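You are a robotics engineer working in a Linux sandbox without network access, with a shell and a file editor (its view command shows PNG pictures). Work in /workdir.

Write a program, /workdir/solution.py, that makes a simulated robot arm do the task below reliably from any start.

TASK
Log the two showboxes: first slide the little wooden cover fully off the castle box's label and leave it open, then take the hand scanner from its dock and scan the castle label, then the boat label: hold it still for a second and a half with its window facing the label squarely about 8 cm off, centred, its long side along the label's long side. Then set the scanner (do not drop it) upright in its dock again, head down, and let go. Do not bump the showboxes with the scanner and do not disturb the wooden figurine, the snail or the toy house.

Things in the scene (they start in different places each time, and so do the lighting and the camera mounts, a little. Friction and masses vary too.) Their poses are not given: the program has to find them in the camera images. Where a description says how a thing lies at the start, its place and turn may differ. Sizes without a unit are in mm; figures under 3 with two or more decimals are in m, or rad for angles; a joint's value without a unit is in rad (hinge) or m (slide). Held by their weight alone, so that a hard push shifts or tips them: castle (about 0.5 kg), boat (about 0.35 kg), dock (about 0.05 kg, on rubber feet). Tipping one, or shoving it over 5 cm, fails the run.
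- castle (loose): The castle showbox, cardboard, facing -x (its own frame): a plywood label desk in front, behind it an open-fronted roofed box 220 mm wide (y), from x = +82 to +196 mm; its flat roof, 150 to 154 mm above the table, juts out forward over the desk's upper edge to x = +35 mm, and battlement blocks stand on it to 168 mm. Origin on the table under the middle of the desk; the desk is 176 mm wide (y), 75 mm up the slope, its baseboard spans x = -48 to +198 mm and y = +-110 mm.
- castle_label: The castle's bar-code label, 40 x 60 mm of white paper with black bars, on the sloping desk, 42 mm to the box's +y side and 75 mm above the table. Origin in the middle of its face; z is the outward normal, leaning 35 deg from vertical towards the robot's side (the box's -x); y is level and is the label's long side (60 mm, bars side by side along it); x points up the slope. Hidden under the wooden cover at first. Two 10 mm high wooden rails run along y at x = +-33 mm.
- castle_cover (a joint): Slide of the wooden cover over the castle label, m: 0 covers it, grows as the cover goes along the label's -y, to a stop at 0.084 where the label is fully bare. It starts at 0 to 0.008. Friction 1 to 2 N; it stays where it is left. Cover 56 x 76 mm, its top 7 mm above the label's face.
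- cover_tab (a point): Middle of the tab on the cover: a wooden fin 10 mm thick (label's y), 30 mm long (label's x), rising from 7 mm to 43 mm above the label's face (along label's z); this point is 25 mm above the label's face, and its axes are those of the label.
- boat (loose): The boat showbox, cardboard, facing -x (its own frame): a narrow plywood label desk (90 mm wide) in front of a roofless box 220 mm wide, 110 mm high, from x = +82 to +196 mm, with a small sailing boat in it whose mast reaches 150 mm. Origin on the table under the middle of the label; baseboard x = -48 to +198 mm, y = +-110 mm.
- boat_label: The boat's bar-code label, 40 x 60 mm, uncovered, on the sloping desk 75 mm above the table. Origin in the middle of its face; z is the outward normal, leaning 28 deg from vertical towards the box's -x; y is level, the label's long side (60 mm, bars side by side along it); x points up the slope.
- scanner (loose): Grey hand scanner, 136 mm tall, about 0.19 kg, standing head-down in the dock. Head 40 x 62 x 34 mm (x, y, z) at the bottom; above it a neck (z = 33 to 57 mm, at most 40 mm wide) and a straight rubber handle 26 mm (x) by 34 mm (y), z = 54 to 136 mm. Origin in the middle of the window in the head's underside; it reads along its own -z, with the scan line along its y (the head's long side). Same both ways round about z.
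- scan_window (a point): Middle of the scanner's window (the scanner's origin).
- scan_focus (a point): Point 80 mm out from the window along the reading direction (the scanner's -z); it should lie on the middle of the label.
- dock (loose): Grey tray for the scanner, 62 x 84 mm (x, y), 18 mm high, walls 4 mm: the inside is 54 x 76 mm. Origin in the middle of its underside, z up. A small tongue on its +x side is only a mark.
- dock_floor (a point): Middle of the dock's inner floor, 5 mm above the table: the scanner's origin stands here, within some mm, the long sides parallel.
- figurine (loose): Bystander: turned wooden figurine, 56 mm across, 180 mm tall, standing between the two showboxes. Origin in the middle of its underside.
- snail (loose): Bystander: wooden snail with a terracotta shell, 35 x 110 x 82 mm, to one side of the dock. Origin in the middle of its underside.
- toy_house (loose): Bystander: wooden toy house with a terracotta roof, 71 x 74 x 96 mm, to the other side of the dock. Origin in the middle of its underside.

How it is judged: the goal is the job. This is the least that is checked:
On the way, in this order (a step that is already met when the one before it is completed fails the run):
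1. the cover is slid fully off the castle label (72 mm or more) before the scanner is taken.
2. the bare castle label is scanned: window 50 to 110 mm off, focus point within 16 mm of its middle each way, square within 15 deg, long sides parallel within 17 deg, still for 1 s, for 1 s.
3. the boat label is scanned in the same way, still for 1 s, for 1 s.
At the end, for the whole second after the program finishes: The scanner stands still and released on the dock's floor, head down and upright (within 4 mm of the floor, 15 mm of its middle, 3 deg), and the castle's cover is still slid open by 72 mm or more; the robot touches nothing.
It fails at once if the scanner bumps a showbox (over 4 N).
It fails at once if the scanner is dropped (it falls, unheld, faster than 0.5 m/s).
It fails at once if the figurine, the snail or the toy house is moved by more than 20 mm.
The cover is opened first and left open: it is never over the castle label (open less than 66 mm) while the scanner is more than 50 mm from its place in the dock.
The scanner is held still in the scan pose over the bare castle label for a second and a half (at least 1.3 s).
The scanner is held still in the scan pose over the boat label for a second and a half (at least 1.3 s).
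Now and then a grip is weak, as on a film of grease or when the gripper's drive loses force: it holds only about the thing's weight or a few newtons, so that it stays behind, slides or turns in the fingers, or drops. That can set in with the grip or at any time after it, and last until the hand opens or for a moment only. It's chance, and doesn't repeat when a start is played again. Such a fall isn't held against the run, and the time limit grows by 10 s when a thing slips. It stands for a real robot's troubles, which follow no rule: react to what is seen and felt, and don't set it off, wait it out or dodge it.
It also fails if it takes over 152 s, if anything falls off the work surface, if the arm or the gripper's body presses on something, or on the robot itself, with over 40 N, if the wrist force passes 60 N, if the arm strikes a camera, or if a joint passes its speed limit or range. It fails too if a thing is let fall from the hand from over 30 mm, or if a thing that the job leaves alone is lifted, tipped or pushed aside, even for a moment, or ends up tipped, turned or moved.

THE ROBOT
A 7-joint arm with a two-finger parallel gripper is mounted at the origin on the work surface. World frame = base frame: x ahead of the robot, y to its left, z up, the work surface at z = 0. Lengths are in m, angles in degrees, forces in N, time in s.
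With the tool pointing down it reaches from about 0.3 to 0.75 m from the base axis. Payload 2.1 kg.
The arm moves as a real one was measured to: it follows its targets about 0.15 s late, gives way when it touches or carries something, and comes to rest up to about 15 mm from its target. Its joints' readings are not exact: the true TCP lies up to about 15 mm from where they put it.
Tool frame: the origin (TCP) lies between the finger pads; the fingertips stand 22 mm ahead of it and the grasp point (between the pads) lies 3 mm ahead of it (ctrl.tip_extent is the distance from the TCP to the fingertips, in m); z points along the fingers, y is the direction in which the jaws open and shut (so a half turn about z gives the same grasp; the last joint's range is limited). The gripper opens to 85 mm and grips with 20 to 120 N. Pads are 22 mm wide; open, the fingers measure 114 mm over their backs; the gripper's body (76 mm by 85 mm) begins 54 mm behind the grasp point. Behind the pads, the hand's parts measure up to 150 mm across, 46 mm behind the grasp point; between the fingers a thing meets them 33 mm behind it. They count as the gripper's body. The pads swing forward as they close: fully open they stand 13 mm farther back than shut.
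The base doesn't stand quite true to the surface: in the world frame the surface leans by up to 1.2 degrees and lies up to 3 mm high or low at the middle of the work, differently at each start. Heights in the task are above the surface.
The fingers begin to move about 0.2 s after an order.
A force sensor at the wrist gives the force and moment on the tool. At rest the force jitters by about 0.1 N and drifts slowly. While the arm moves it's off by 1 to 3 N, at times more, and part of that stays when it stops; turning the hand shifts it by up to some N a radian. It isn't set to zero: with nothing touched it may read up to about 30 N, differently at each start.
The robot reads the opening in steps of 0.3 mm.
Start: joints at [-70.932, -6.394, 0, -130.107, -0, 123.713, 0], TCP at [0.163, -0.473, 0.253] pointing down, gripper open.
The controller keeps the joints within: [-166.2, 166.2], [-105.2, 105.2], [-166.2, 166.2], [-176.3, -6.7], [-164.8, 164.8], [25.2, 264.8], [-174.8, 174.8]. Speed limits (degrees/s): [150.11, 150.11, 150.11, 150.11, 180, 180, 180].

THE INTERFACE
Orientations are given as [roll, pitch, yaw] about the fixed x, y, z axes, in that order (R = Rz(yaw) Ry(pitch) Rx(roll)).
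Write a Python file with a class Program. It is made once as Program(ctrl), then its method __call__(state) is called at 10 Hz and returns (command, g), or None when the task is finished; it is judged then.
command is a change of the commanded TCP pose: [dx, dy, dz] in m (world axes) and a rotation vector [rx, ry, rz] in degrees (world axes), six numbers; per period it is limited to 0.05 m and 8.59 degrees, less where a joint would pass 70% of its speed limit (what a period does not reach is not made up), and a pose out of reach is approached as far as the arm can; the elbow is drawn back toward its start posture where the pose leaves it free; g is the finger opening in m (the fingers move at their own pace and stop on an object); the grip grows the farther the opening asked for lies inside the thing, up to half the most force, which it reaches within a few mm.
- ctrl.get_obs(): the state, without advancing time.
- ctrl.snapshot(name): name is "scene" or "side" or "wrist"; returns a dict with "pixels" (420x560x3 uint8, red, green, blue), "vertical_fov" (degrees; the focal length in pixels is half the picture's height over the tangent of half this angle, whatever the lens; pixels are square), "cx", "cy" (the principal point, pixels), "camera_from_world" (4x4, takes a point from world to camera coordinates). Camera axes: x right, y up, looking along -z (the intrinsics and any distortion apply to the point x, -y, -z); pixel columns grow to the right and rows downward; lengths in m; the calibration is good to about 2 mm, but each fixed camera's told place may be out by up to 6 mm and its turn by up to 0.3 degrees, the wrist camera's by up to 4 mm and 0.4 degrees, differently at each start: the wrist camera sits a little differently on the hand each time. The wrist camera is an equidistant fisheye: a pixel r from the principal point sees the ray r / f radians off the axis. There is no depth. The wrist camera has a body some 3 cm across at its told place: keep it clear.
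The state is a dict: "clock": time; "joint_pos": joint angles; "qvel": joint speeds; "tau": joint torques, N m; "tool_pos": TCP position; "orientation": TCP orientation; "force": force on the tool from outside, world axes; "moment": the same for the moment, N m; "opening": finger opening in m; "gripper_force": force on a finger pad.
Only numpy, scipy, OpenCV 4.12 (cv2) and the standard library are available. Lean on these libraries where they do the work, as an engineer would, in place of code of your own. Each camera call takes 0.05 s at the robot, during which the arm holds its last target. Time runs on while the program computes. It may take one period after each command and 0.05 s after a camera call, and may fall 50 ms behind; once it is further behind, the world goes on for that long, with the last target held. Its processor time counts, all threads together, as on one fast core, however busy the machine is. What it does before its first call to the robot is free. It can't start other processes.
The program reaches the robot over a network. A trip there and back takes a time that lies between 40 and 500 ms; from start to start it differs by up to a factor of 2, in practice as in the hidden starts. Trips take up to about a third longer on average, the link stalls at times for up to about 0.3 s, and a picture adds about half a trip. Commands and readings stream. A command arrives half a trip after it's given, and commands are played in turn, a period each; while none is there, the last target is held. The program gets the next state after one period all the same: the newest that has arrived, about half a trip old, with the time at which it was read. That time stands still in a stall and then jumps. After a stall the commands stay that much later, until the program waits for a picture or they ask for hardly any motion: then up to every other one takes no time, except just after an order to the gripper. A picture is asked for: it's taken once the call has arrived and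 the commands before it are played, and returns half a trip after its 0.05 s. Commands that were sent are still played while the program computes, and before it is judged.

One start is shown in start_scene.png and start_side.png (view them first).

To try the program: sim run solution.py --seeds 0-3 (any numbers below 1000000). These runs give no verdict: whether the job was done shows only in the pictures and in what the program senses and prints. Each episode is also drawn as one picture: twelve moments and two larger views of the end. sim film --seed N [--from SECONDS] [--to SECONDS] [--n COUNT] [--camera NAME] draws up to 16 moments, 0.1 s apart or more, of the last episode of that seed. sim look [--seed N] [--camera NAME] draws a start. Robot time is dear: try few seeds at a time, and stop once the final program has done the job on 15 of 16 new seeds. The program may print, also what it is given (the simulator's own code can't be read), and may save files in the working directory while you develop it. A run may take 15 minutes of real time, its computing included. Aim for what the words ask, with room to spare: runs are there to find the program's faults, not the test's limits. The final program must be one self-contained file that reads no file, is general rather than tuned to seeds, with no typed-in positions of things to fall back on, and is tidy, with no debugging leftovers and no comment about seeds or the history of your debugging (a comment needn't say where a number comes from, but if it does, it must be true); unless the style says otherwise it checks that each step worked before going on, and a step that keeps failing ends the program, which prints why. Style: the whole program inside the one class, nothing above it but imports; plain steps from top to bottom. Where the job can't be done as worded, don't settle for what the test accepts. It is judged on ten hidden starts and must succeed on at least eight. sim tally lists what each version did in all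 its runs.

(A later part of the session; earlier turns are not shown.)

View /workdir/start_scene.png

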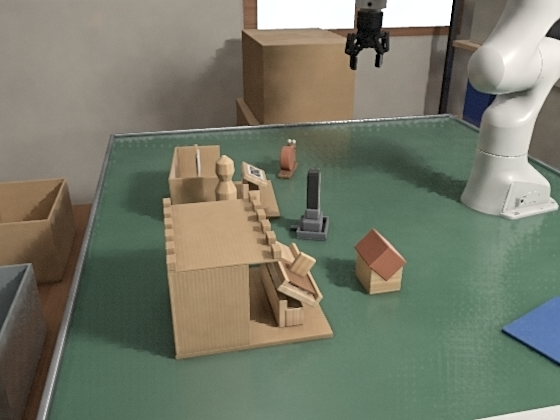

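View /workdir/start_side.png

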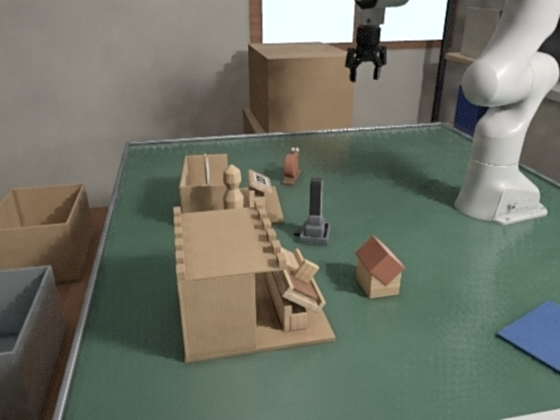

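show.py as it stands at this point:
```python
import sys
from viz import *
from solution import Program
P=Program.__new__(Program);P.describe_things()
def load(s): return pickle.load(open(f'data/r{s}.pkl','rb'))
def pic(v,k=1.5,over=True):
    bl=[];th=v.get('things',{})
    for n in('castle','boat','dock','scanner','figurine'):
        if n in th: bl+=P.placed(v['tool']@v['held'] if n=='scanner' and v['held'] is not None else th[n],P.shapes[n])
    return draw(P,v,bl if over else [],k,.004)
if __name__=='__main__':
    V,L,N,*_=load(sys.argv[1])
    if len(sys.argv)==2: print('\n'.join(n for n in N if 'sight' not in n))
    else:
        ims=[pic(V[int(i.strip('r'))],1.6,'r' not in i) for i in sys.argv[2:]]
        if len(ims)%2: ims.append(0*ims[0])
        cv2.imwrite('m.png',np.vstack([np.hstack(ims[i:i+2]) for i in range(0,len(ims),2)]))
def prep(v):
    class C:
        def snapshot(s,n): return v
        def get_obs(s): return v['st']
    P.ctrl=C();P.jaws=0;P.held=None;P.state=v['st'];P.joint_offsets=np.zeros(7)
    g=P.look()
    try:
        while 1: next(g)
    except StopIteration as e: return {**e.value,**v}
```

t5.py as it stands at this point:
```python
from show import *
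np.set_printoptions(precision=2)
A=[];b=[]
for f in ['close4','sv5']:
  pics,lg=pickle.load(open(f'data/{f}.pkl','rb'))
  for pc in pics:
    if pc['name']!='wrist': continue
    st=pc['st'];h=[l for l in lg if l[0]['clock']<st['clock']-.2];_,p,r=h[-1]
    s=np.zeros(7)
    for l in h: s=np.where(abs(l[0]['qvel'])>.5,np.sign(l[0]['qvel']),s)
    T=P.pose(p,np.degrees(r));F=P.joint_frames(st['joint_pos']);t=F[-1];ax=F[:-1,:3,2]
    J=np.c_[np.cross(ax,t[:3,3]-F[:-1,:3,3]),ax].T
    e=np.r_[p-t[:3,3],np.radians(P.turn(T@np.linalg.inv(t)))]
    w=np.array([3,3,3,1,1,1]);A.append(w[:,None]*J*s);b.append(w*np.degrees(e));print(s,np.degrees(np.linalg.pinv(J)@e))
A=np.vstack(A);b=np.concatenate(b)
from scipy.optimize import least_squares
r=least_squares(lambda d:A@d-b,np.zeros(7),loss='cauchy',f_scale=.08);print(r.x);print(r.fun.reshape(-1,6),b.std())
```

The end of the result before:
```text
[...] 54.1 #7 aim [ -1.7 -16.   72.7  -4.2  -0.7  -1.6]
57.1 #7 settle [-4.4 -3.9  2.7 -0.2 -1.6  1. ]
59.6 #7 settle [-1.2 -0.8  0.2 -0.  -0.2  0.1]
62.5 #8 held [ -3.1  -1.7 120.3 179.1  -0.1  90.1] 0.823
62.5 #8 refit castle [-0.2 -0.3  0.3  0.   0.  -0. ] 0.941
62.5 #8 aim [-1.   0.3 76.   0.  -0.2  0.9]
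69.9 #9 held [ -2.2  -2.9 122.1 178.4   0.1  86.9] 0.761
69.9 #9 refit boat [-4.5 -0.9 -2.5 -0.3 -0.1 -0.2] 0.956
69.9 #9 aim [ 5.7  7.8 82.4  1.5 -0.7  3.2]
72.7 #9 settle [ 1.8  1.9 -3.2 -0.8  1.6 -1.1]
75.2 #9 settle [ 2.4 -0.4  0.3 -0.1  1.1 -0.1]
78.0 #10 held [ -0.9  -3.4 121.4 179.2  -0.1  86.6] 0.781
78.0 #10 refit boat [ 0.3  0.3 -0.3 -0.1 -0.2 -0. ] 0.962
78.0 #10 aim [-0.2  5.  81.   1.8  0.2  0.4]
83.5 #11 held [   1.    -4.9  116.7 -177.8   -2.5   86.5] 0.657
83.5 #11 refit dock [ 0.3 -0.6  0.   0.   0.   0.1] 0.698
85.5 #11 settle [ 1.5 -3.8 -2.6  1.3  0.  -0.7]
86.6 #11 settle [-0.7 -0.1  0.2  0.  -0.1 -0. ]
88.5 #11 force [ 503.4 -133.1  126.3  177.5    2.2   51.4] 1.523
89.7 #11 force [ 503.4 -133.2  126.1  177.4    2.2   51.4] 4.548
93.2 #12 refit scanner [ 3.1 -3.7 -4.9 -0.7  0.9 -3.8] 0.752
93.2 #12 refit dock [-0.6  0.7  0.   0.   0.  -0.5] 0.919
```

```bash
cd /workdir; cat > t5.py <<'E'
from show import *
np.set_printoptions(precision=2)
D=[]
for f in sys.argv[1:]:
    V,L,*_=load(f);T=tool(L[0][0]);s=np.zeros(7);quiet=0;s1=np.zeros(7)
    for k,(st,_,g,_,c) in enumerate(L[:-1]):
        s=np.where(abs(st['qvel'])>.4,np.sign(st['qvel']),s)
        if abs(c).max()>0:
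            if quiet>=5 and st['gripper_force']<1 or quiet>=5 and st['opening']>.02 and st['tool_pos'][2]>.14:
                F=P.joint_frames(st['joint_pos']);t=F[-1];ax=F[:-1,:3,2]
                J=np.c_[np.cross(ax,t[:3,3]-F[:-1,:3,3]),ax].T
                e=np.r_[T[:3,3]-t[:3,3],np.radians(P.turn(T@np.linalg.inv(t)))]
                D.append((J,s.copy(),e,st['gripper_force']>1))
            quiet=0
        else: quiet+=1
        T=T.copy();T[:3,3]+=c[:3];T[:3,:3]=P.pose(turn=c[3:])[:3,:3]@T[:3,:3]
from scipy.optimize import least_squares
w=np.array([1000]*3+[57.3*3]*3)
def m1(x): return np.concatenate([w*(J@np.radians(x[:7]*s)-e+h*np.r_[0,0,x[7],0,0,0]) for J,s,e,h in D])
def m2(x): return np.concatenate([w*(J@np.linalg.solve(J.T@np.diag([x[7]*750]*3+[x[8]*15]*3)@J+np.diag([40,30,50,25,35,25,10]),x[:7]*s+h*1.9*J[2])-e+np.r_[0,0,x[9]/1000,0,0,0]) for J,s,e,h in D])
print(len(D),np.sqrt((m1(np.zeros(8)).reshape(-1,6)**2).mean(0)))
for m,x in((m1,np.zeros(8)),(m2,np.r_[np.ones(7)*.3,1,1,0])):
    r=least_squares(m,x,loss='soft_l1');print(r.x,np.sqrt((r.fun.reshape(-1,6)**2).mean(0)))
print(np.c_[[w*d[2] for d in D],r.fun.reshape(-1,6)].round(1))
E
python3 t5.py 5 6
```

```text
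44 [4.77 5.52 6.51 2.6  4.04 4.93]
[0.64 0.18 0.65 0.12 0.7  0.9  1.21 0.  ] [3.75 2.54 6.24 1.41 2.57 3.55]
[1.98 0.76 2.77 0.47 0.95 1.2  0.53 0.47 1.15 2.94] [3.62 2.89 4.67 1.72 2.   3.67]
[[  7.9  11.4   7.    2.6   0.1  14.   -6.5  -0.8  -0.8  -1.6   1.2  -9.5]
 [  7.4  12.8   3.5  -0.6  10.   -4.3  -6.4  -3.6  -0.6  -3.3  -5.3   2.9]
 [ -6.2  14.   -3.2   3.3  -7.1  -4.6   2.   -3.4   3.   -2.4   2.5   2.8]
 [  4.    0.1 -12.9   0.9  -3.    1.7  -1.5  -0.8  10.7  -0.2  -0.3   0.3]
 [  1.7   0.6   2.8   0.6  -2.8   1.   -0.3  -1.   -4.9   0.6  -0.9   0.9]
 [ -0.3   0.5   3.4  -0.3  -2.7   2.5  -1.4  -0.1  -0.1   1.4  -1.8  -0.6]
 [  2.2   0.3   0.5   0.4  -2.7   1.5  -1.3  -0.6  -2.3   0.8  -1.    0.2]
 [ -7.3   0.7  13.1   0.6   5.5  -1.1   4.8  -0.8  -5.4  -0.9  -2.2   5.1]
 [  3.   -1.2 -10.4  -2.7  -3.   -3.1  -0.3   1.2   7.7  -0.8   0.1   1. ]
 [  2.   -0.7   0.1  -1.3  -2.4   0.1  -0.2   0.6  -2.5  -2.8  -0.9  -2. ]
 [  2.6  -1.3  -1.3  -2.5  -2.4  -1.8  -0.9   1.1  -1.   -1.6  -0.8   0. ]
 [  5.7  -0.7  -3.7  -2.   -4.9   2.6  -7.7 -10.7   6.   -1.7   1.2  -1.4]
 [  0.3   2.4   7.4  -1.   -5.3   2.9  -1.6  -2.1  -0.7   0.5  -0.2   0.8]
 [ -0.8   3.    5.2  -0.3  -2.    3.7  -0.1  -2.4   1.2   0.2  -3.7  -0.1]
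 [  3.5   2.7  -5.2   3.2  -4.8  -0.8  -0.5  -0.8   7.   -0.6   0.7   0.6]
 [ -0.1  -0.9   7.3   2.2  -3.1  -1.9   2.7   2.5  -5.2   0.5  -1.    1.9]
 [ -3.5  -0.4   5.3   4.7  -0.9  -2.5   2.9  -0.1   1.4  -1.5  -3.9   2.7]
 [ -4.2   0.3   4.8   5.4  -0.4  -0.6   2.6  -0.3   2.3   0.5  -1.1  -0.8]
 [  3.2   2.4  -3.6   3.6  -3.3   1.5  -0.1  -2.    4.7   0.4  -0.1   0.4]
 [  5.1   0.9   2.    0.3  -1.2  -3.9   0.7   2.   -0.2   2.6  -1.7  -0. ]
 [  3.6  -1.3   2.7  -2.   -0.2  -2.9   2.2   2.7  -0.8   0.8  -3.    1.2]
 [ 18.8  23.1  16.    0.7  -2.3  23.9 -17.  -12.6  -9.7   0.3   3.7 -19.4]
 [  5.2   8.7   3.   -0.7   9.2  -4.2  -4.3   0.5  -0.1  -3.3  -4.6   2.8]
 [ -4.8  11.3  -2.8   3.1  -6.5  -4.5   0.5  -0.7   2.5  -2.1   2.    2.7]
 [  4.8   1.8 -14.2   0.3  -3.1  -3.    0.4   1.3  12.8  -1.1  -0.8   0.9]
 [  2.1   2.9   1.8   2.3  -0.9  -3.2   2.2  -0.   -3.6  -3.8  -3.9   1.4]
 [  0.9   1.9   2.4   2.5  -1.1  -3.    2.8   1.6  -3.8  -0.5  -1.1  -0.5]
 [  0.1   2.1  -0.1   3.3  -1.2  -4.    0.6  -0.5  -1.8  -1.3  -1.7   0.5]
 [ -6.6  -2.   14.7  -0.2   6.1   1.4   4.5   0.9  -6.9   0.8  -1.8   0.4]
 [  4.1   1.1 -11.5   1.   -4.4   1.7  -1.4  -1.6   8.6   1.3   0.9   0.3]
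 [  2.4   0.2  -0.5  -0.4  -3.6   1.5  -0.5  -0.4  -2.1   3.3  -0.3   0.2]
 [  0.5  -1.7   1.6  -3.1  -3.2   2.2   0.8   0.1  -4.    1.9   0.5   1.8]
 [ -1.   -1.1   3.4  -3.4  -3.3  -0.2   2.3  -0.5  -5.8   2.3   0.6   4.3]
 [ -6.6  -0.2   9.5  -2.5   2.5  -2.7   2.8   2.3   1.7   1.   -0.5   1. ]
 [  3.    3.2  -3.1   2.8  -4.5   0.   -1.   -1.6   5.4   1.5   2.3   0.7]
 [ -0.9  -2.    5.9  -1.2  -2.5   3.3   1.4   0.2   2.    2.9   0.7   2.2]
 [  0.2  -1.2   6.4  -1.2  -2.9   3.8   0.2  -0.7   1.5   3.1   1.3   1.8]
 [  5.   -3.1  -2.9  -3.9  -6.2   0.3  -2.5   1.8   5.6   0.9   2.4   0.2]
 [  2.2  -0.5   3.2  -1.   -3.6  -2.3   0.2  -0.9  -0.6  -2.   -0.1   2.8]
 [  2.1  -2.6   3.3  -3.4  -3.   -4.    0.9   2.4   0.1  -0.2   1.9   0.7]
 [  3.4  -2.3  -3.9  -4.9  -3.3  -2.8  -0.5   1.2   5.    0.6   0.9   0.8]
 [  2.8  -1.7   1.4  -4.3  -3.5  -2.3  -0.1   0.7  -0.4   0.3   0.4   0.7]
 [  3.2  -1.4   1.5  -4.1  -3.7  -2.5  -0.6   0.5  -0.4   0.3   0.6   0.8]
 [  2.7  -1.6  -2.6  -3.8  -3.3  -2.4  -1.2   1.    0.1   0.    0.8   0.8]]
```

```bash
cd /workdir; python3 - <<'E'
s=open('t5.py').read()
s=s.replace("        if abs(c).max()>0:\n","        st=next((v['st'] for v in V if st['clock']<v['st']['clock']<=L[k+1][0]['clock']),st)\n        if abs(c).max()>0:\n").replace("print(np.c_","#print(np.c_")
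open('t5.py','w').write(s)
E
python3 t5.py 5 6; python3 - <<'E'
from show import *
V,L,N,*_=load(6)
f0=[l for l in L if l[0]['clock']<42.4][-1][0]['force']
for st,T,g,t,c in L:
    c=st['clock']
    if 36<c<47.5: print('%.1f'%c,fmt(t),fmt(T)[:3],st['qvel'],st['force']-f0,round(st['opening']*1000,1),round(st['gripper_force'],1))
E
```

```text
45 [2.65 1.45 3.45 2.45 3.24 2.59]
[-0.07  0.06 -0.01  0.08  0.42  0.75  0.92  0.  ] [1.67 1.55 1.78 1.64 1.86 1.48]
[-0.11  0.29  0.14  0.2   0.47  0.92  0.29  0.7   0.4   1.91] [1.68 1.26 1.7  1.44 1.21 1.53]
36.4 [ 511.2 -127.5  186.3 -177.7   -1.3   53.7] [ 507.6 -133.3  180.9] [ 0.   0.   0.  -0.  -0.  -0.  -0.1] [ 0.  -0.3 -0.3] 85.1 0.0
36.5 [ 511.2 -127.5  186.3 -177.7   -1.3   53.7] [ 507.4 -133.2  177.1] [ 0.   0.   0.  -0.  -0.1  0.   0. ] [-0.1 -0.1 -0.2] 85.1 0.0
36.6 [ 511.2 -127.5  186.3 -177.7   -1.3   53.7] [ 507.3 -133.1  172.3] [-0.  0.  0.  0.  0. -0.  0.] [-0.  -0.1 -0.1] 85.1 0.0
36.7 [ 511.2 -127.5  186.3 -177.7   -1.3   53.7] [ 507.1 -133.   166.7] [ 0.  0. -0.  0. -0.  0.  0.] [ 0.1 -0.3 -0.1] 85.1 0.0
36.8 [ 511.2 -127.5  186.3 -177.7   -1.3   53.7] [ 506.8 -132.9  160.6] [ 0.1 -0.  -0.  -0.   0.1 -0.  -0. ] [-0.  -0.4 -0.1] 85.1 0.0
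36.9 [ 511.2 -127.5  186.3 -177.7   -1.3   53.7] [ 506.6 -132.8  154.2] [-0.  0.  0. -0.  0.  0. -0.] [-0.  -0.2 -0.1] 85.1 0.0
37.0 [ 511.2 -127.5  186.3 -177.7   -1.3   53.7] [ 506.4 -132.6  147.8] [-1.9 -0.   1.9 -0.   0.  -0.  -0. ] [ 0.1 -0.3 -0.1] 85.1 0.0
37.1 [ 511.2 -127.4  186.2 -177.6   -1.4   53.7] [ 506.1 -132.5  141.7] [-3.3 -0.   3.3 -0.3 -0.   0.4 -0.1] [-0.  -0.2  0.1] 79.3 0.0
37.2 [ 510.9 -127.2  185.4 -177.7   -1.4   53.7] [ 505.9 -132.4  136.1] [-3.7  0.3  3.7 -2.5 -0.   3.2 -0. ] [ 0.1 -0.2  0.3] 65.8 0.0
37.3 [ 509.9 -127.1  181.7 -177.7   -1.4   53.7] [ 505.8 -132.3  131.3] [-3.7  2.6  3.8 -3.9  0.1  6.5  0. ] [ 0.1 -0.6  0.3] 60.0 0.0
37.4 [ 509.1 -127.   176.  -177.7   -1.3   53.7] [ 505.6 -132.2  127.5] [-3.5  4.8  3.8 -3.7  0.8  8.3 -0. ] [ 0.  -0.4  0.1] 60.0 0.0
37.5 [ 508.7 -126.9  170.3 -177.7   -1.3   53.6] [ 505.5 -132.2  125.1] [-3.4  5.8  3.7 -3.4  1.   9.  -0.1] [-0.2 -0.7  0.6] 60.0 0.0
37.6 [ 508.5 -126.9  166.1 -177.6   -1.2   53.6] [ 505.5 -132.2  124.2] [-2.7  5.7  2.9 -2.4  0.8  7.9  0. ] [-0.2  0.2 -0.1] 60.0 0.0
37.7 [ 508.5 -126.9  159.1 -177.7   -1.2   53.5] [ 505.5 -132.2  124.2] [-3.   5.4  3.3 -2.7  1.1  8.2 -0.1] [ 0.1 -0.3  0.2] 60.0 0.0
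37.8 [ 508.1 -126.8  152.1 -177.7   -1.2   53.4] [ 505.5 -132.2  124.2] [-3.1  5.7  3.3 -3.2  1.1  8.8 -0.3] [ 0.4 -0.5  0.2] 60.0 0.0
37.9 [ 507.7 -126.7  146.4 -177.7   -1.2   53.3] [ 505.5 -132.2  124.2] [-3.1  5.9  3.3 -2.8  1.1  8.6 -0.3] [ 0.1 -0.4 -0.4] 60.0 0.0
38.0 [ 507.4 -126.7  140.1 -177.7   -1.2   53.2] [ 505.5 -132.2  124.2] [-2.9  5.6  3.2 -2.1  0.9  7.6 -0.2] [ 0.  -0.3  0.1] 60.0 0.0
38.1 [ 507.3 -126.7  136.2 -177.7   -1.2   53.2] [ 505.5 -132.2  124.2] [-2.9  5.   3.  -1.6  0.6  6.6 -0. ] [-0.1 -0.4  0.3] 60.0 0.0
38.2 [ 507.3 -126.7  131.3 -177.7   -1.2   53.1] [ 505.5 -132.2  124.2] [-2.7  3.5  2.8 -0.8  0.3  4.4  0. ] [-0.2  0.  -0.6] 60.0 0.0
38.3 [ 507.4 -126.8  129.  -177.7   -1.2   53.1] [ 505.5 -132.2  124.2] [-2.6  2.1  2.7 -0.3  0.1  2.5 -0. ] [-0.  -0.3 -0.1] 60.0 0.0
38.4 [ 507.6 -126.8  128.  -177.7   -1.2   53.1] [ 505.5 -132.2  124.2] [-2.6  0.3  2.5  0.   0.   0.7  0. ] [ 0.1 -0.3  0. ] 60.0 0.0
38.5 [ 507.8 -126.8  127.9 -177.7   -1.2   53.1] [ 505.5 -132.2  124.2] [-2.4 -0.   2.4  0.  -0.   0.1 -0. ] [-0.1 -0.1  0.1] 60.0 0.0
38.6 [ 507.9 -126.7  127.9 -177.7   -1.3   53.1] [ 505.5 -132.2  124.2] [-2.3  0.   2.3 -0.  -0.   0.1  0. ] [-0.  -0.1  0.1] 60.0 0.0
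38.7 [ 507.9 -126.6  127.9 -177.7   -1.3   53.1] [ 505.5 -132.2  124.2] [-2.2  0.1  2.2  0.   0.   0.1  0. ] [ 0.  -0.3  0.2] 60.0 0.0
38.8 [ 507.9 -126.6  127.9 -177.7   -1.3   53.1] [ 505.5 -132.2  124.2] [-2.1  0.   2.1  0.   0.   0.   0. ] [-0.1 -0.2 -0. ] 60.0 0.0
38.9 [ 508.  -126.5  127.9 -177.7   -1.4   53.1] [ 505.5 -132.2  124.2] [-2.1  0.   2.   0.  -0.   0.   0. ] [ 0.1 -0.3  0.1] 60.0 0.0
39.0 [ 508.  -126.4  127.8 -177.7   -1.4   53.1] [ 505.5 -132.2  124.2] [-2.   0.   1.9  0.  -0.  -0.  -0. ] [-0.1 -0.2  0.2] 60.0 0.0
39.1 [ 508.  -126.3  127.8 -177.7   -1.4   53.1] [ 505.5 -132.2  124.2] [-1.9  0.   1.9 -0.   0.1  0.1 -0. ] [-0.2 -0.   0.2] 60.0 0.0
39.2 [ 508.1 -126.2  127.8 -177.6   -1.5   53.1] [ 505.5 -132.2  124.2] [-1.9  0.   1.8  0.  -0.   0.   0. ] [-0.2 -0.4  0.3] 60.0 0.0
39.3 [ 508.1 -126.2  127.8 -177.6   -1.5   53.1] [ 505.5 -132.2  124.2] [-1.8  0.   1.7  0.  -0.   0.  -0. ] [-0.2 -0.1  0.1] 60.0 0.0
39.4 [ 508.1 -126.1  127.8 -177.6   -1.5   53.1] [ 505.5 -132.2  124.2] [-1.6  0.   1.6 -0.  -0.   0.1  0. ] [-0.3 -0.2 -0.1] 60.0 0.0
39.5 [ 508.1 -126.   127.8 -177.6   -1.5   53.1] [ 505.5 -132.2  124.2] [-1.6  0.   1.5  0.  -0.   0.1  0. ] [-0.2 -0.2  0.1] 60.0 0.0
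39.6 [ 508.2 -126.   127.8 -177.6   -1.6   53.1] [ 505.5 -132.2  124.2] [-1.6  0.   1.5  0.1  0.   0.   0. ] [-0.4 -0.4  0. ] 60.0 0.0
39.7 [ 508.2 -125.9  127.7 -177.6   -1.6   53.1] [ 505.5 -132.2  124.2] [-1.5 -0.   1.5  0.   0.   0.   0. ] [-0.4 -0.4 -0. ] 60.0 0.0
39.8 [ 508.2 -125.8  127.7 -177.6   -1.6   53.1] [ 505.5 -132.2  124.2] [-1.4 -0.   1.4  0.1 -0.   0.  -0. ] [-0.3 -0.4 -0. ] 60.0 0.0
39.9 [ 508.2 -125.8  127.7 -177.6   -1.6   53. ] [ 507.5 -127.4  126.8] [-1.4 -0.   1.3  0.  -0.   0.1  0. ] [-0.2 -0.3 -0.2] 60.0 0.0
40.0 [ 508.2 -125.7  127.7 -177.6   -1.7   53. ] [ 506.2 -130.5  125.1] [-1.3  0.   1.3 -0.   0.   0.   0. ] [-0.2 -0.4  0. ] 60.0 0.0
40.1 [ 508.3 -125.7  127.7 -177.6   -1.7   53. ] [ 505.5 -132.2  124.2] [-1.3 -0.   1.3 -0.  -0.   0.   0. ] [-0.2 -0.3 -0. ] 60.0 0.0
40.2 [ 508.3 -125.6  127.7 -177.6   -1.7   53. ] [ 505.5 -132.2  124.2] [-1.2  0.   1.2 -0.  -0.  -0.  -0. ] [-0.1 -0.3  0.2] 60.0 0.0
40.3 [ 508.3 -125.6  127.7 -177.6   -1.7   53. ] [ 505.5 -132.2  124.2] [-1.2 -0.   1.2  0.  -0.   0.  -0. ] [-0.3 -0.2  0.3] 60.0 0.0
40.4 [ 508.3 -125.5  127.7 -177.5   -1.7   53. ] [ 505.5 -132.2  124.2] [-1.1  0.   1.2  0.   0.   0.   0. ] [-0.3 -0.4 -0.1] 60.0 0.0
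40.5 [ 508.3 -125.5  127.7 -177.5   -1.7   53. ] [ 505.5 -132.2  124.2] [-1.1  0.   1.1 -0.1 -0.   0.  -0. ] [-0.2 -0.3  0.1] 60.0 0.0
40.6 [ 508.4 -125.5  127.7 -177.5   -1.8   53. ] [ 505.5 -132.2  124.2] [-0.8 -0.   0.8 -0.1  0.   1.   0. ] [-0.1 -0.3  0.2] 60.0 0.0
40.7 [ 508.9 -125.9  127.3 -177.8   -1.8   53.1] [ 505.5 -132.2  124.2] [-0.1  0.   0.  -2.9 -3.7  7.  -0. ] [ 0.1 -0.6  0.5] 60.0 0.0
40.8 [ 508.8 -127.2  126.2 -178.2   -1.6   53.4] [ 505.5 -132.2  124.2] [-0.4  0.  -0.  -5.4 -9.4 10.6  0.1] [-0.2 -0.2 -0.2] 60.0 0.0
40.9 [ 507.1 -129.9  122.6 -179.1   -1.    54.3] [ 505.5 -132.2  124.2] [-0.1  0.   0.  -3.5 -4.5  5.5 -0. ] [ 0.1 -0.2 -0.3] 60.0 0.0
41.0 [ 506.9 -130.4  121.9 -179.3   -0.9   54.5] [ 505.5 -132.2  124.2] [-0.  -0.  -0.1 -0.2 -1.5  1.2  0. ] [ 0.2 -0.1 -0.1] 60.0 0.0
41.1 [ 507.2 -130.5  122.  -179.4   -0.9   54.6] [ 506.7 -131.   122.6] [-0.1  0.   0.1 -0.  -0.6  0.6 -0. ] [ 0.  -0.1 -0.3] 60.0 0.0
41.2 [ 507.3 -130.6  122.1 -179.4   -0.9   54.6] [ 505.9 -131.7  123.6] [-0.3 -0.   0.3 -0.  -0.2  0.   0.1] [ 0.1 -0.4 -0.1] 60.0 0.0
41.3 [ 507.3 -130.6  122.1 -179.4   -0.9   54.6] [ 505.5 -132.2  124.2] [-0.6  0.   0.5 -0.  -0.2  0.1 -0. ] [ 0.2 -0.3 -0.2] 60.0 0.0
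41.4 [ 507.3 -130.6  122.1 -179.4   -0.9   54.7] [ 505.5 -132.2  124.2] [-0.7  0.   0.7  0.1 -0.1  0.  -0. ] [ 0.1 -0.2 -0.2] 60.0 0.0
41.5 [ 507.3 -130.6  122.1 -179.4   -0.9   54.7] [ 505.5 -132.2  124.2] [-0.8 -0.   0.7 -0.  -0.2  0.1 -0. ] [ 0.1 -0.4 -0.2] 60.0 0.0
41.6 [ 507.3 -130.6  122.1 -179.4   -0.9   54.7] [ 505.5 -132.2  124.2] [-0.7 -0.   0.7  0.  -0.1 -0.   0. ] [ 0.  -0.3 -0.3] 60.0 0.0
41.7 [ 507.3 -130.6  122.  -179.4   -0.9   54.7] [ 505.5 -132.2  124.2] [-0.7 -0.   0.6  0.  -0.2  0.   0. ] [-0.  -0.4 -0.2] 60.0 0.0
41.8 [ 507.3 -130.6  122.  -179.4   -0.9   54.7] [ 505.5 -132.2  124.2] [-0.7 -0.   0.6 -0.  -0.3  0.   0. ] [ 0.1 -0.5 -0. ] 60.0 0.0
41.9 [ 507.2 -131.   122.  -179.5   -0.8   54.8] [ 505.5 -132.2  124.2] [-0.2  0.   0.1  0.  -3.   0.2  0. ] [ 0.  -0.2 -0.3] 60.0 0.0
42.0 [ 507.1 -131.7  122.1 -179.6   -0.5   55.1] [ 505.5 -132.2  124.2] [-0.  -0.   0.1 -0.1 -4.7  0.1  0. ] [-0.  -0.5 -0.4] 60.0 0.0
42.1 [ 507.  -132.2  122.1 -179.6   -0.4   55.4] [ 505.5 -132.2  124.2] [-0.  -0.1  0.   0.  -3.9 -0.   0. ] [-0.2 -0.3  0. ] 60.0 0.0
42.2 [ 506.9 -132.6  122.2 -179.7   -0.2   55.6] [ 505.5 -132.2  124.2] [ 0.  -0.2 -0.   0.  -1.5 -0.  -0. ] [-0.1  0.  -0.2] 60.0 0.0
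42.3 [ 506.9 -132.7  122.3 -179.7   -0.2   55.7] [ 506.6 -132.6  122.8] [-0.3 -0.   0.3 -0.  -0.5 -0.  -0. ] [0. 0. 0.] 60.0 0.0
42.4 [ 506.9 -132.7  122.3 -179.7   -0.2   55.7] [ 505.9 -132.3  123.7] [-0.5 -0.   0.5 -0.  -0.2 -0.   0. ] [-0.  -0.2 -0.1] 60.0 0.0
42.5 [ 506.9 -132.7  122.3 -179.7   -0.2   55.7] [ 505.5 -132.2  124.2] [-0.4 -0.   0.5 -0.1 -0.1 -0.  -0.1] [-0.1 -0.2 -0.2] 60.0 0.0
42.6 [ 506.9 -132.8  122.3 -179.7   -0.2   55.7] [ 505.5 -132.2  124.2] [-0.5 -0.   0.5  0.  -0.1  0.   0. ] [ 0.1 -0.2 -0.1] 60.0 0.0
42.7 [ 506.9 -132.8  122.3 -179.7   -0.2   55.7] [ 505.5 -132.2  124.2] [-0.5  0.   0.5 -0.  -0.1  0.  -0. ] [ 0.1 -0.  -0.2] 60.0 0.0
42.8 [ 506.9 -132.8  122.3 -179.7   -0.2   55.7] [ 505.5 -132.2  124.2] [-0.4 -0.   0.4  0.  -0.1  0.   0. ] [ 0.  -0.3 -0.3] 60.0 0.0
42.9 [ 506.9 -132.8  122.3 -179.7   -0.2   55.7] [ 505.5 -132.2  124.2] [-0.5  0.   0.4  0.1 -0.1  0.  -0. ] [ 0.1 -0.3 -0.2] 60.0 0.0
43.0 [ 506.9 -132.8  122.3 -179.7   -0.2   55.7] [ 505.5 -132.2  124.2] [-0.5 -0.   0.4 -0.  -0.1 -0.1 -0. ] [-0.  -0.1 -0.2] 60.0 0.0
43.1 [ 507.  -132.8  122.4 -179.7   -0.2   55.7] [ 505.5 -132.2  124.2] [-0.2 -0.2  0.2 -0.  -0.   0.  -0. ] [ 0.1 -0.3 -0.1] 60.0 0.0
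43.2 [ 507.2 -132.8  123.  -179.8   -0.2   55.7] [ 505.5 -132.2  124.2] [-0.1 -0.9 -0.  -0.2  0.  -0.   0. ] [ 0.1  0.  -0.1] 60.0 0.0
43.3 [ 507.2 -132.8  123.3 -179.8   -0.2   55.7] [ 505.5 -132.2  124.2] [-0.  -1.2  0.  -0.4 -0.2  0.   0.6] [ 0.1 -0.1 -0.3] 60.0 0.0
43.4 [ 507.  -132.7  124.2 -179.9   -0.2   55.6] [ 505.5 -132.2  124.2] [-0.2 -1.   0.3 -0.7 -0.2  0.   0.6] [ 0.4 -0.2 -0.2] 60.0 0.0
43.5 [ 506.7 -132.5  124.4 -179.9   -0.2   55.6] [ 505.5 -132.2  124.2] [-0.3 -0.3  0.3 -0.4 -0.1  0.   0.2] [ 0.4 -0.4 -0.2] 60.0 0.0
43.6 [ 506.6 -132.5  124.4 -179.9   -0.2   55.6] [ 505.5 -132.2  124.2] [-0.4  0.   0.3 -0.1 -0.1 -0.1  0.1] [ 0.3 -0.2 -0.2] 60.0 0.0
43.6 [ 506.6 -132.5  124.4 -179.9   -0.2   55.6] [ 505.5 -132.2  124.2] [-0.4  0.   0.3 -0.1 -0.1 -0.1  0.1] [ 0.3 -0.2 -0.2] 60.0 0.0
43.8 [ 506.5 -132.6  124.3 -179.9   -0.2   55.6] [ 505.5 -132.2  124.2] [-0.4 -0.   0.4  0.  -0.1 -0.   0.1] [ 0.2 -0.2 -0. ] 60.0 0.0
43.9 [ 506.5 -132.5  124.3 -179.9   -0.2   55.6] [ 505.5 -132.2  124.2] [-0.5 -0.   0.5  0.  -0.1 -0.   0.1] [ 0.1 -0.2 -0.3] 60.0 0.0
44.0 [ 506.5 -132.5  124.3 -179.9   -0.2   55.6] [ 505.5 -132.2  124.2] [-0.3  0.   0.3  0.1 -0.  -0.   0. ] [ 0.1 -0.2 -0.2] 60.0 0.0
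44.1 [ 506.5 -132.5  124.3 -179.9   -0.2   55.6] [ 505.5 -132.2  124.2] [-0.2  0.   0.1  0.  -0.1  0.  -0. ] [ 0.3 -0.3 -0.2] 60.0 0.0
44.2 [ 506.5 -132.5  124.3 -179.9   -0.2   55.6] [ 505.5 -132.2  124.2] [-0.2 -0.   0.2  0.  -0.1  0.  -0. ] [ 0.2 -0.3 -0.1] 60.0 0.0
44.3 [ 506.5 -132.5  124.3 -179.9   -0.2   55.6] [ 505.5 -132.2  124.2] [-0.2 -0.   0.2 -0.1 -0.  -0.   0. ] [ 0.2 -0.2 -0.4] 50.5 0.0
44.4 [ 506.5 -132.5  124.3 -179.9   -0.2   55.6] [ 505.5 -132.2  124.2] [-0.3  0.   0.2  0.  -0.  -0.   0.1] [ 0.3 -0.4 -0.3] 34.2 0.0
44.5 [ 506.8 -132.5  124.9 -180.    -0.2   55.6] [ 505.5 -132.2  124.2] [-0.2 -1.6  0.3 -0.6 -0.4 -0.5  0.3] [-0.1  0.1 -1.4] 25.4 58.4
44.6 [ 506.4 -132.4  124.9 -180.    -0.2   55.6] [ 505.5 -132.2  125. ] [-0.3  0.2  0.2 -1.2  0.  -0.3 -0.1] [ 0.1 -0.1 -1.8] 25.4 58.4
44.7 [ 506.1 -132.3  124.7 -179.9   -0.2   55.6] [ 505.5 -132.2  127.3] [-0.3  0.1  0.3  0.  -0.   0.1 -0. ] [ 0.3 -0.3 -0.6] 25.4 58.6
44.8 [ 506.1 -132.3  124.7 -179.9   -0.2   55.6] [ 505.5 -132.2  130.7] [-0.4  0.   0.4  0.  -0.1 -0.   0. ] [ 0.5 -0.4 -0.3] 25.4 58.6
44.9 [ 506.1 -132.3  124.7 -179.9   -0.2   55.6] [ 505.5 -132.2  134.7] [-0.2 -0.   0.2 -0.  -0.  -0.   0. ] [ 0.5 -0.3 -0.3] 25.4 58.6
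45.0 [ 506.1 -132.3  124.7 -179.9   -0.2   55.6] [ 505.5 -132.2  139.2] [-0.2 -0.   0.2  0.  -0.   0.   0. ] [ 0.3 -0.3 -0.2] 25.4 58.6
45.1 [ 506.1 -132.3  124.7 -179.9   -0.2   55.6] [ 505.5 -132.2  143.6] [-0.2 -0.   0.2 -0.  -0.1 -0.   0.1] [ 0.5 -0.3 -0.3] 25.4 58.6
45.2 [ 506.1 -132.3  124.7 -179.9   -0.2   55.6] [ 505.5 -132.2  147.7] [-0.2 -0.   0.2  0.  -0.  -0.  -0. ] [ 0.5 -0.4 -0.2] 25.4 58.6
45.3 [ 506.1 -132.3  124.7 -179.9   -0.2   55.6] [ 505.5 -132.2  151.1] [-0.2 -0.   0.2 -0.  -0.  -0.1 -0. ] [ 0.5 -0.3 -0.3] 25.4 58.6
45.4 [ 506.1 -132.3  124.7 -179.9   -0.2   55.6] [ 505.5 -132.2  153.3] [-0.2 -0.1  0.2  0.  -0.  -0.1  0. ] [ 0.1 -0.3 -2. ] 25.4 58.6
45.5 [ 506.3 -132.4  125.1 -180.    -0.3   55.6] [ 505.5 -132.2  154.2] [-0.1 -1.2  0.2 -0.  -0.  -0.1  0. ] [ 0.2 -0.1 -2.4] 25.4 58.5
45.6 [ 506.7 -132.4  126.1  179.9   -0.3   55.6] [ 505.5 -132.2  154.2] [-0.1 -2.5  0.2  0.  -0.   0.  -0. ] [-0.1 -0.1 -2.5] 25.4 58.5
45.7 [ 508.8 -132.8  131.6  179.4   -0.5   55.6] [ 505.5 -132.2  154.2] [-0.2 -5.1  0.3 -0.  -0.1  0.2  0. ] [ 0.   0.6 -2.1] 25.4 58.5
45.8 [ 510.6 -133.   136.5  178.9   -0.7   55.7] [ 505.5 -132.2  154.2] [-0.1 -5.4  0.2 -0.  -0.  -0.1  0. ] [-0.4 -0.3 -1.6] 25.4 58.5
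45.9 [ 511.7 -133.2  140.8  178.5   -0.9   55.7] [ 505.5 -132.2  154.2] [-0.1 -5.3  0.2 -0.  -0.1 -2.9 -0. ] [ 0.3  0.3 -2.2] 25.4 58.5
46.0 [ 511.7 -133.1  145.2  178.4   -0.9   55.7] [ 505.5 -132.2  154.2] [-0.2 -4.8  0.2 -0.  -0.  -4.4 -0.1] [-0.1 -0.3 -1.7] 25.4 58.5
46.1 [ 510.6 -132.7  151.6  178.5   -0.9   55.7] [ 505.5 -132.2  157. ] [-0.2 -4.   0.2 -0.   0.  -3.8  0. ] [-0.1 -0.2 -2.6] 25.4 58.5
47.2 [ 510.6 -132.7  151.6  178.5   -0.9   55.7] [ 505.5 -132.2  165. ] [-0.  0.  0. -0. -0.  0. -0.] [ 0.1 -0.2 -2.4] 25.4 58.5
47.3 [ 510.6 -132.7  151.7  178.5   -0.9   55.7] [ 505.5 -132.2  177.1] [-0. -0. -0.  0.  0. -0.  0.] [ 0.1 -0.3 -2.4] 25.4 58.5
47.4 [ 510.6 -132.7  151.6  178.5   -0.9   55.7] [ 505.5 -132.2  192.5] [-0. -0. -0. -0. -0. -0.  0.] [ 0.1 -0.4 -2.4] 25.4 58.5
```

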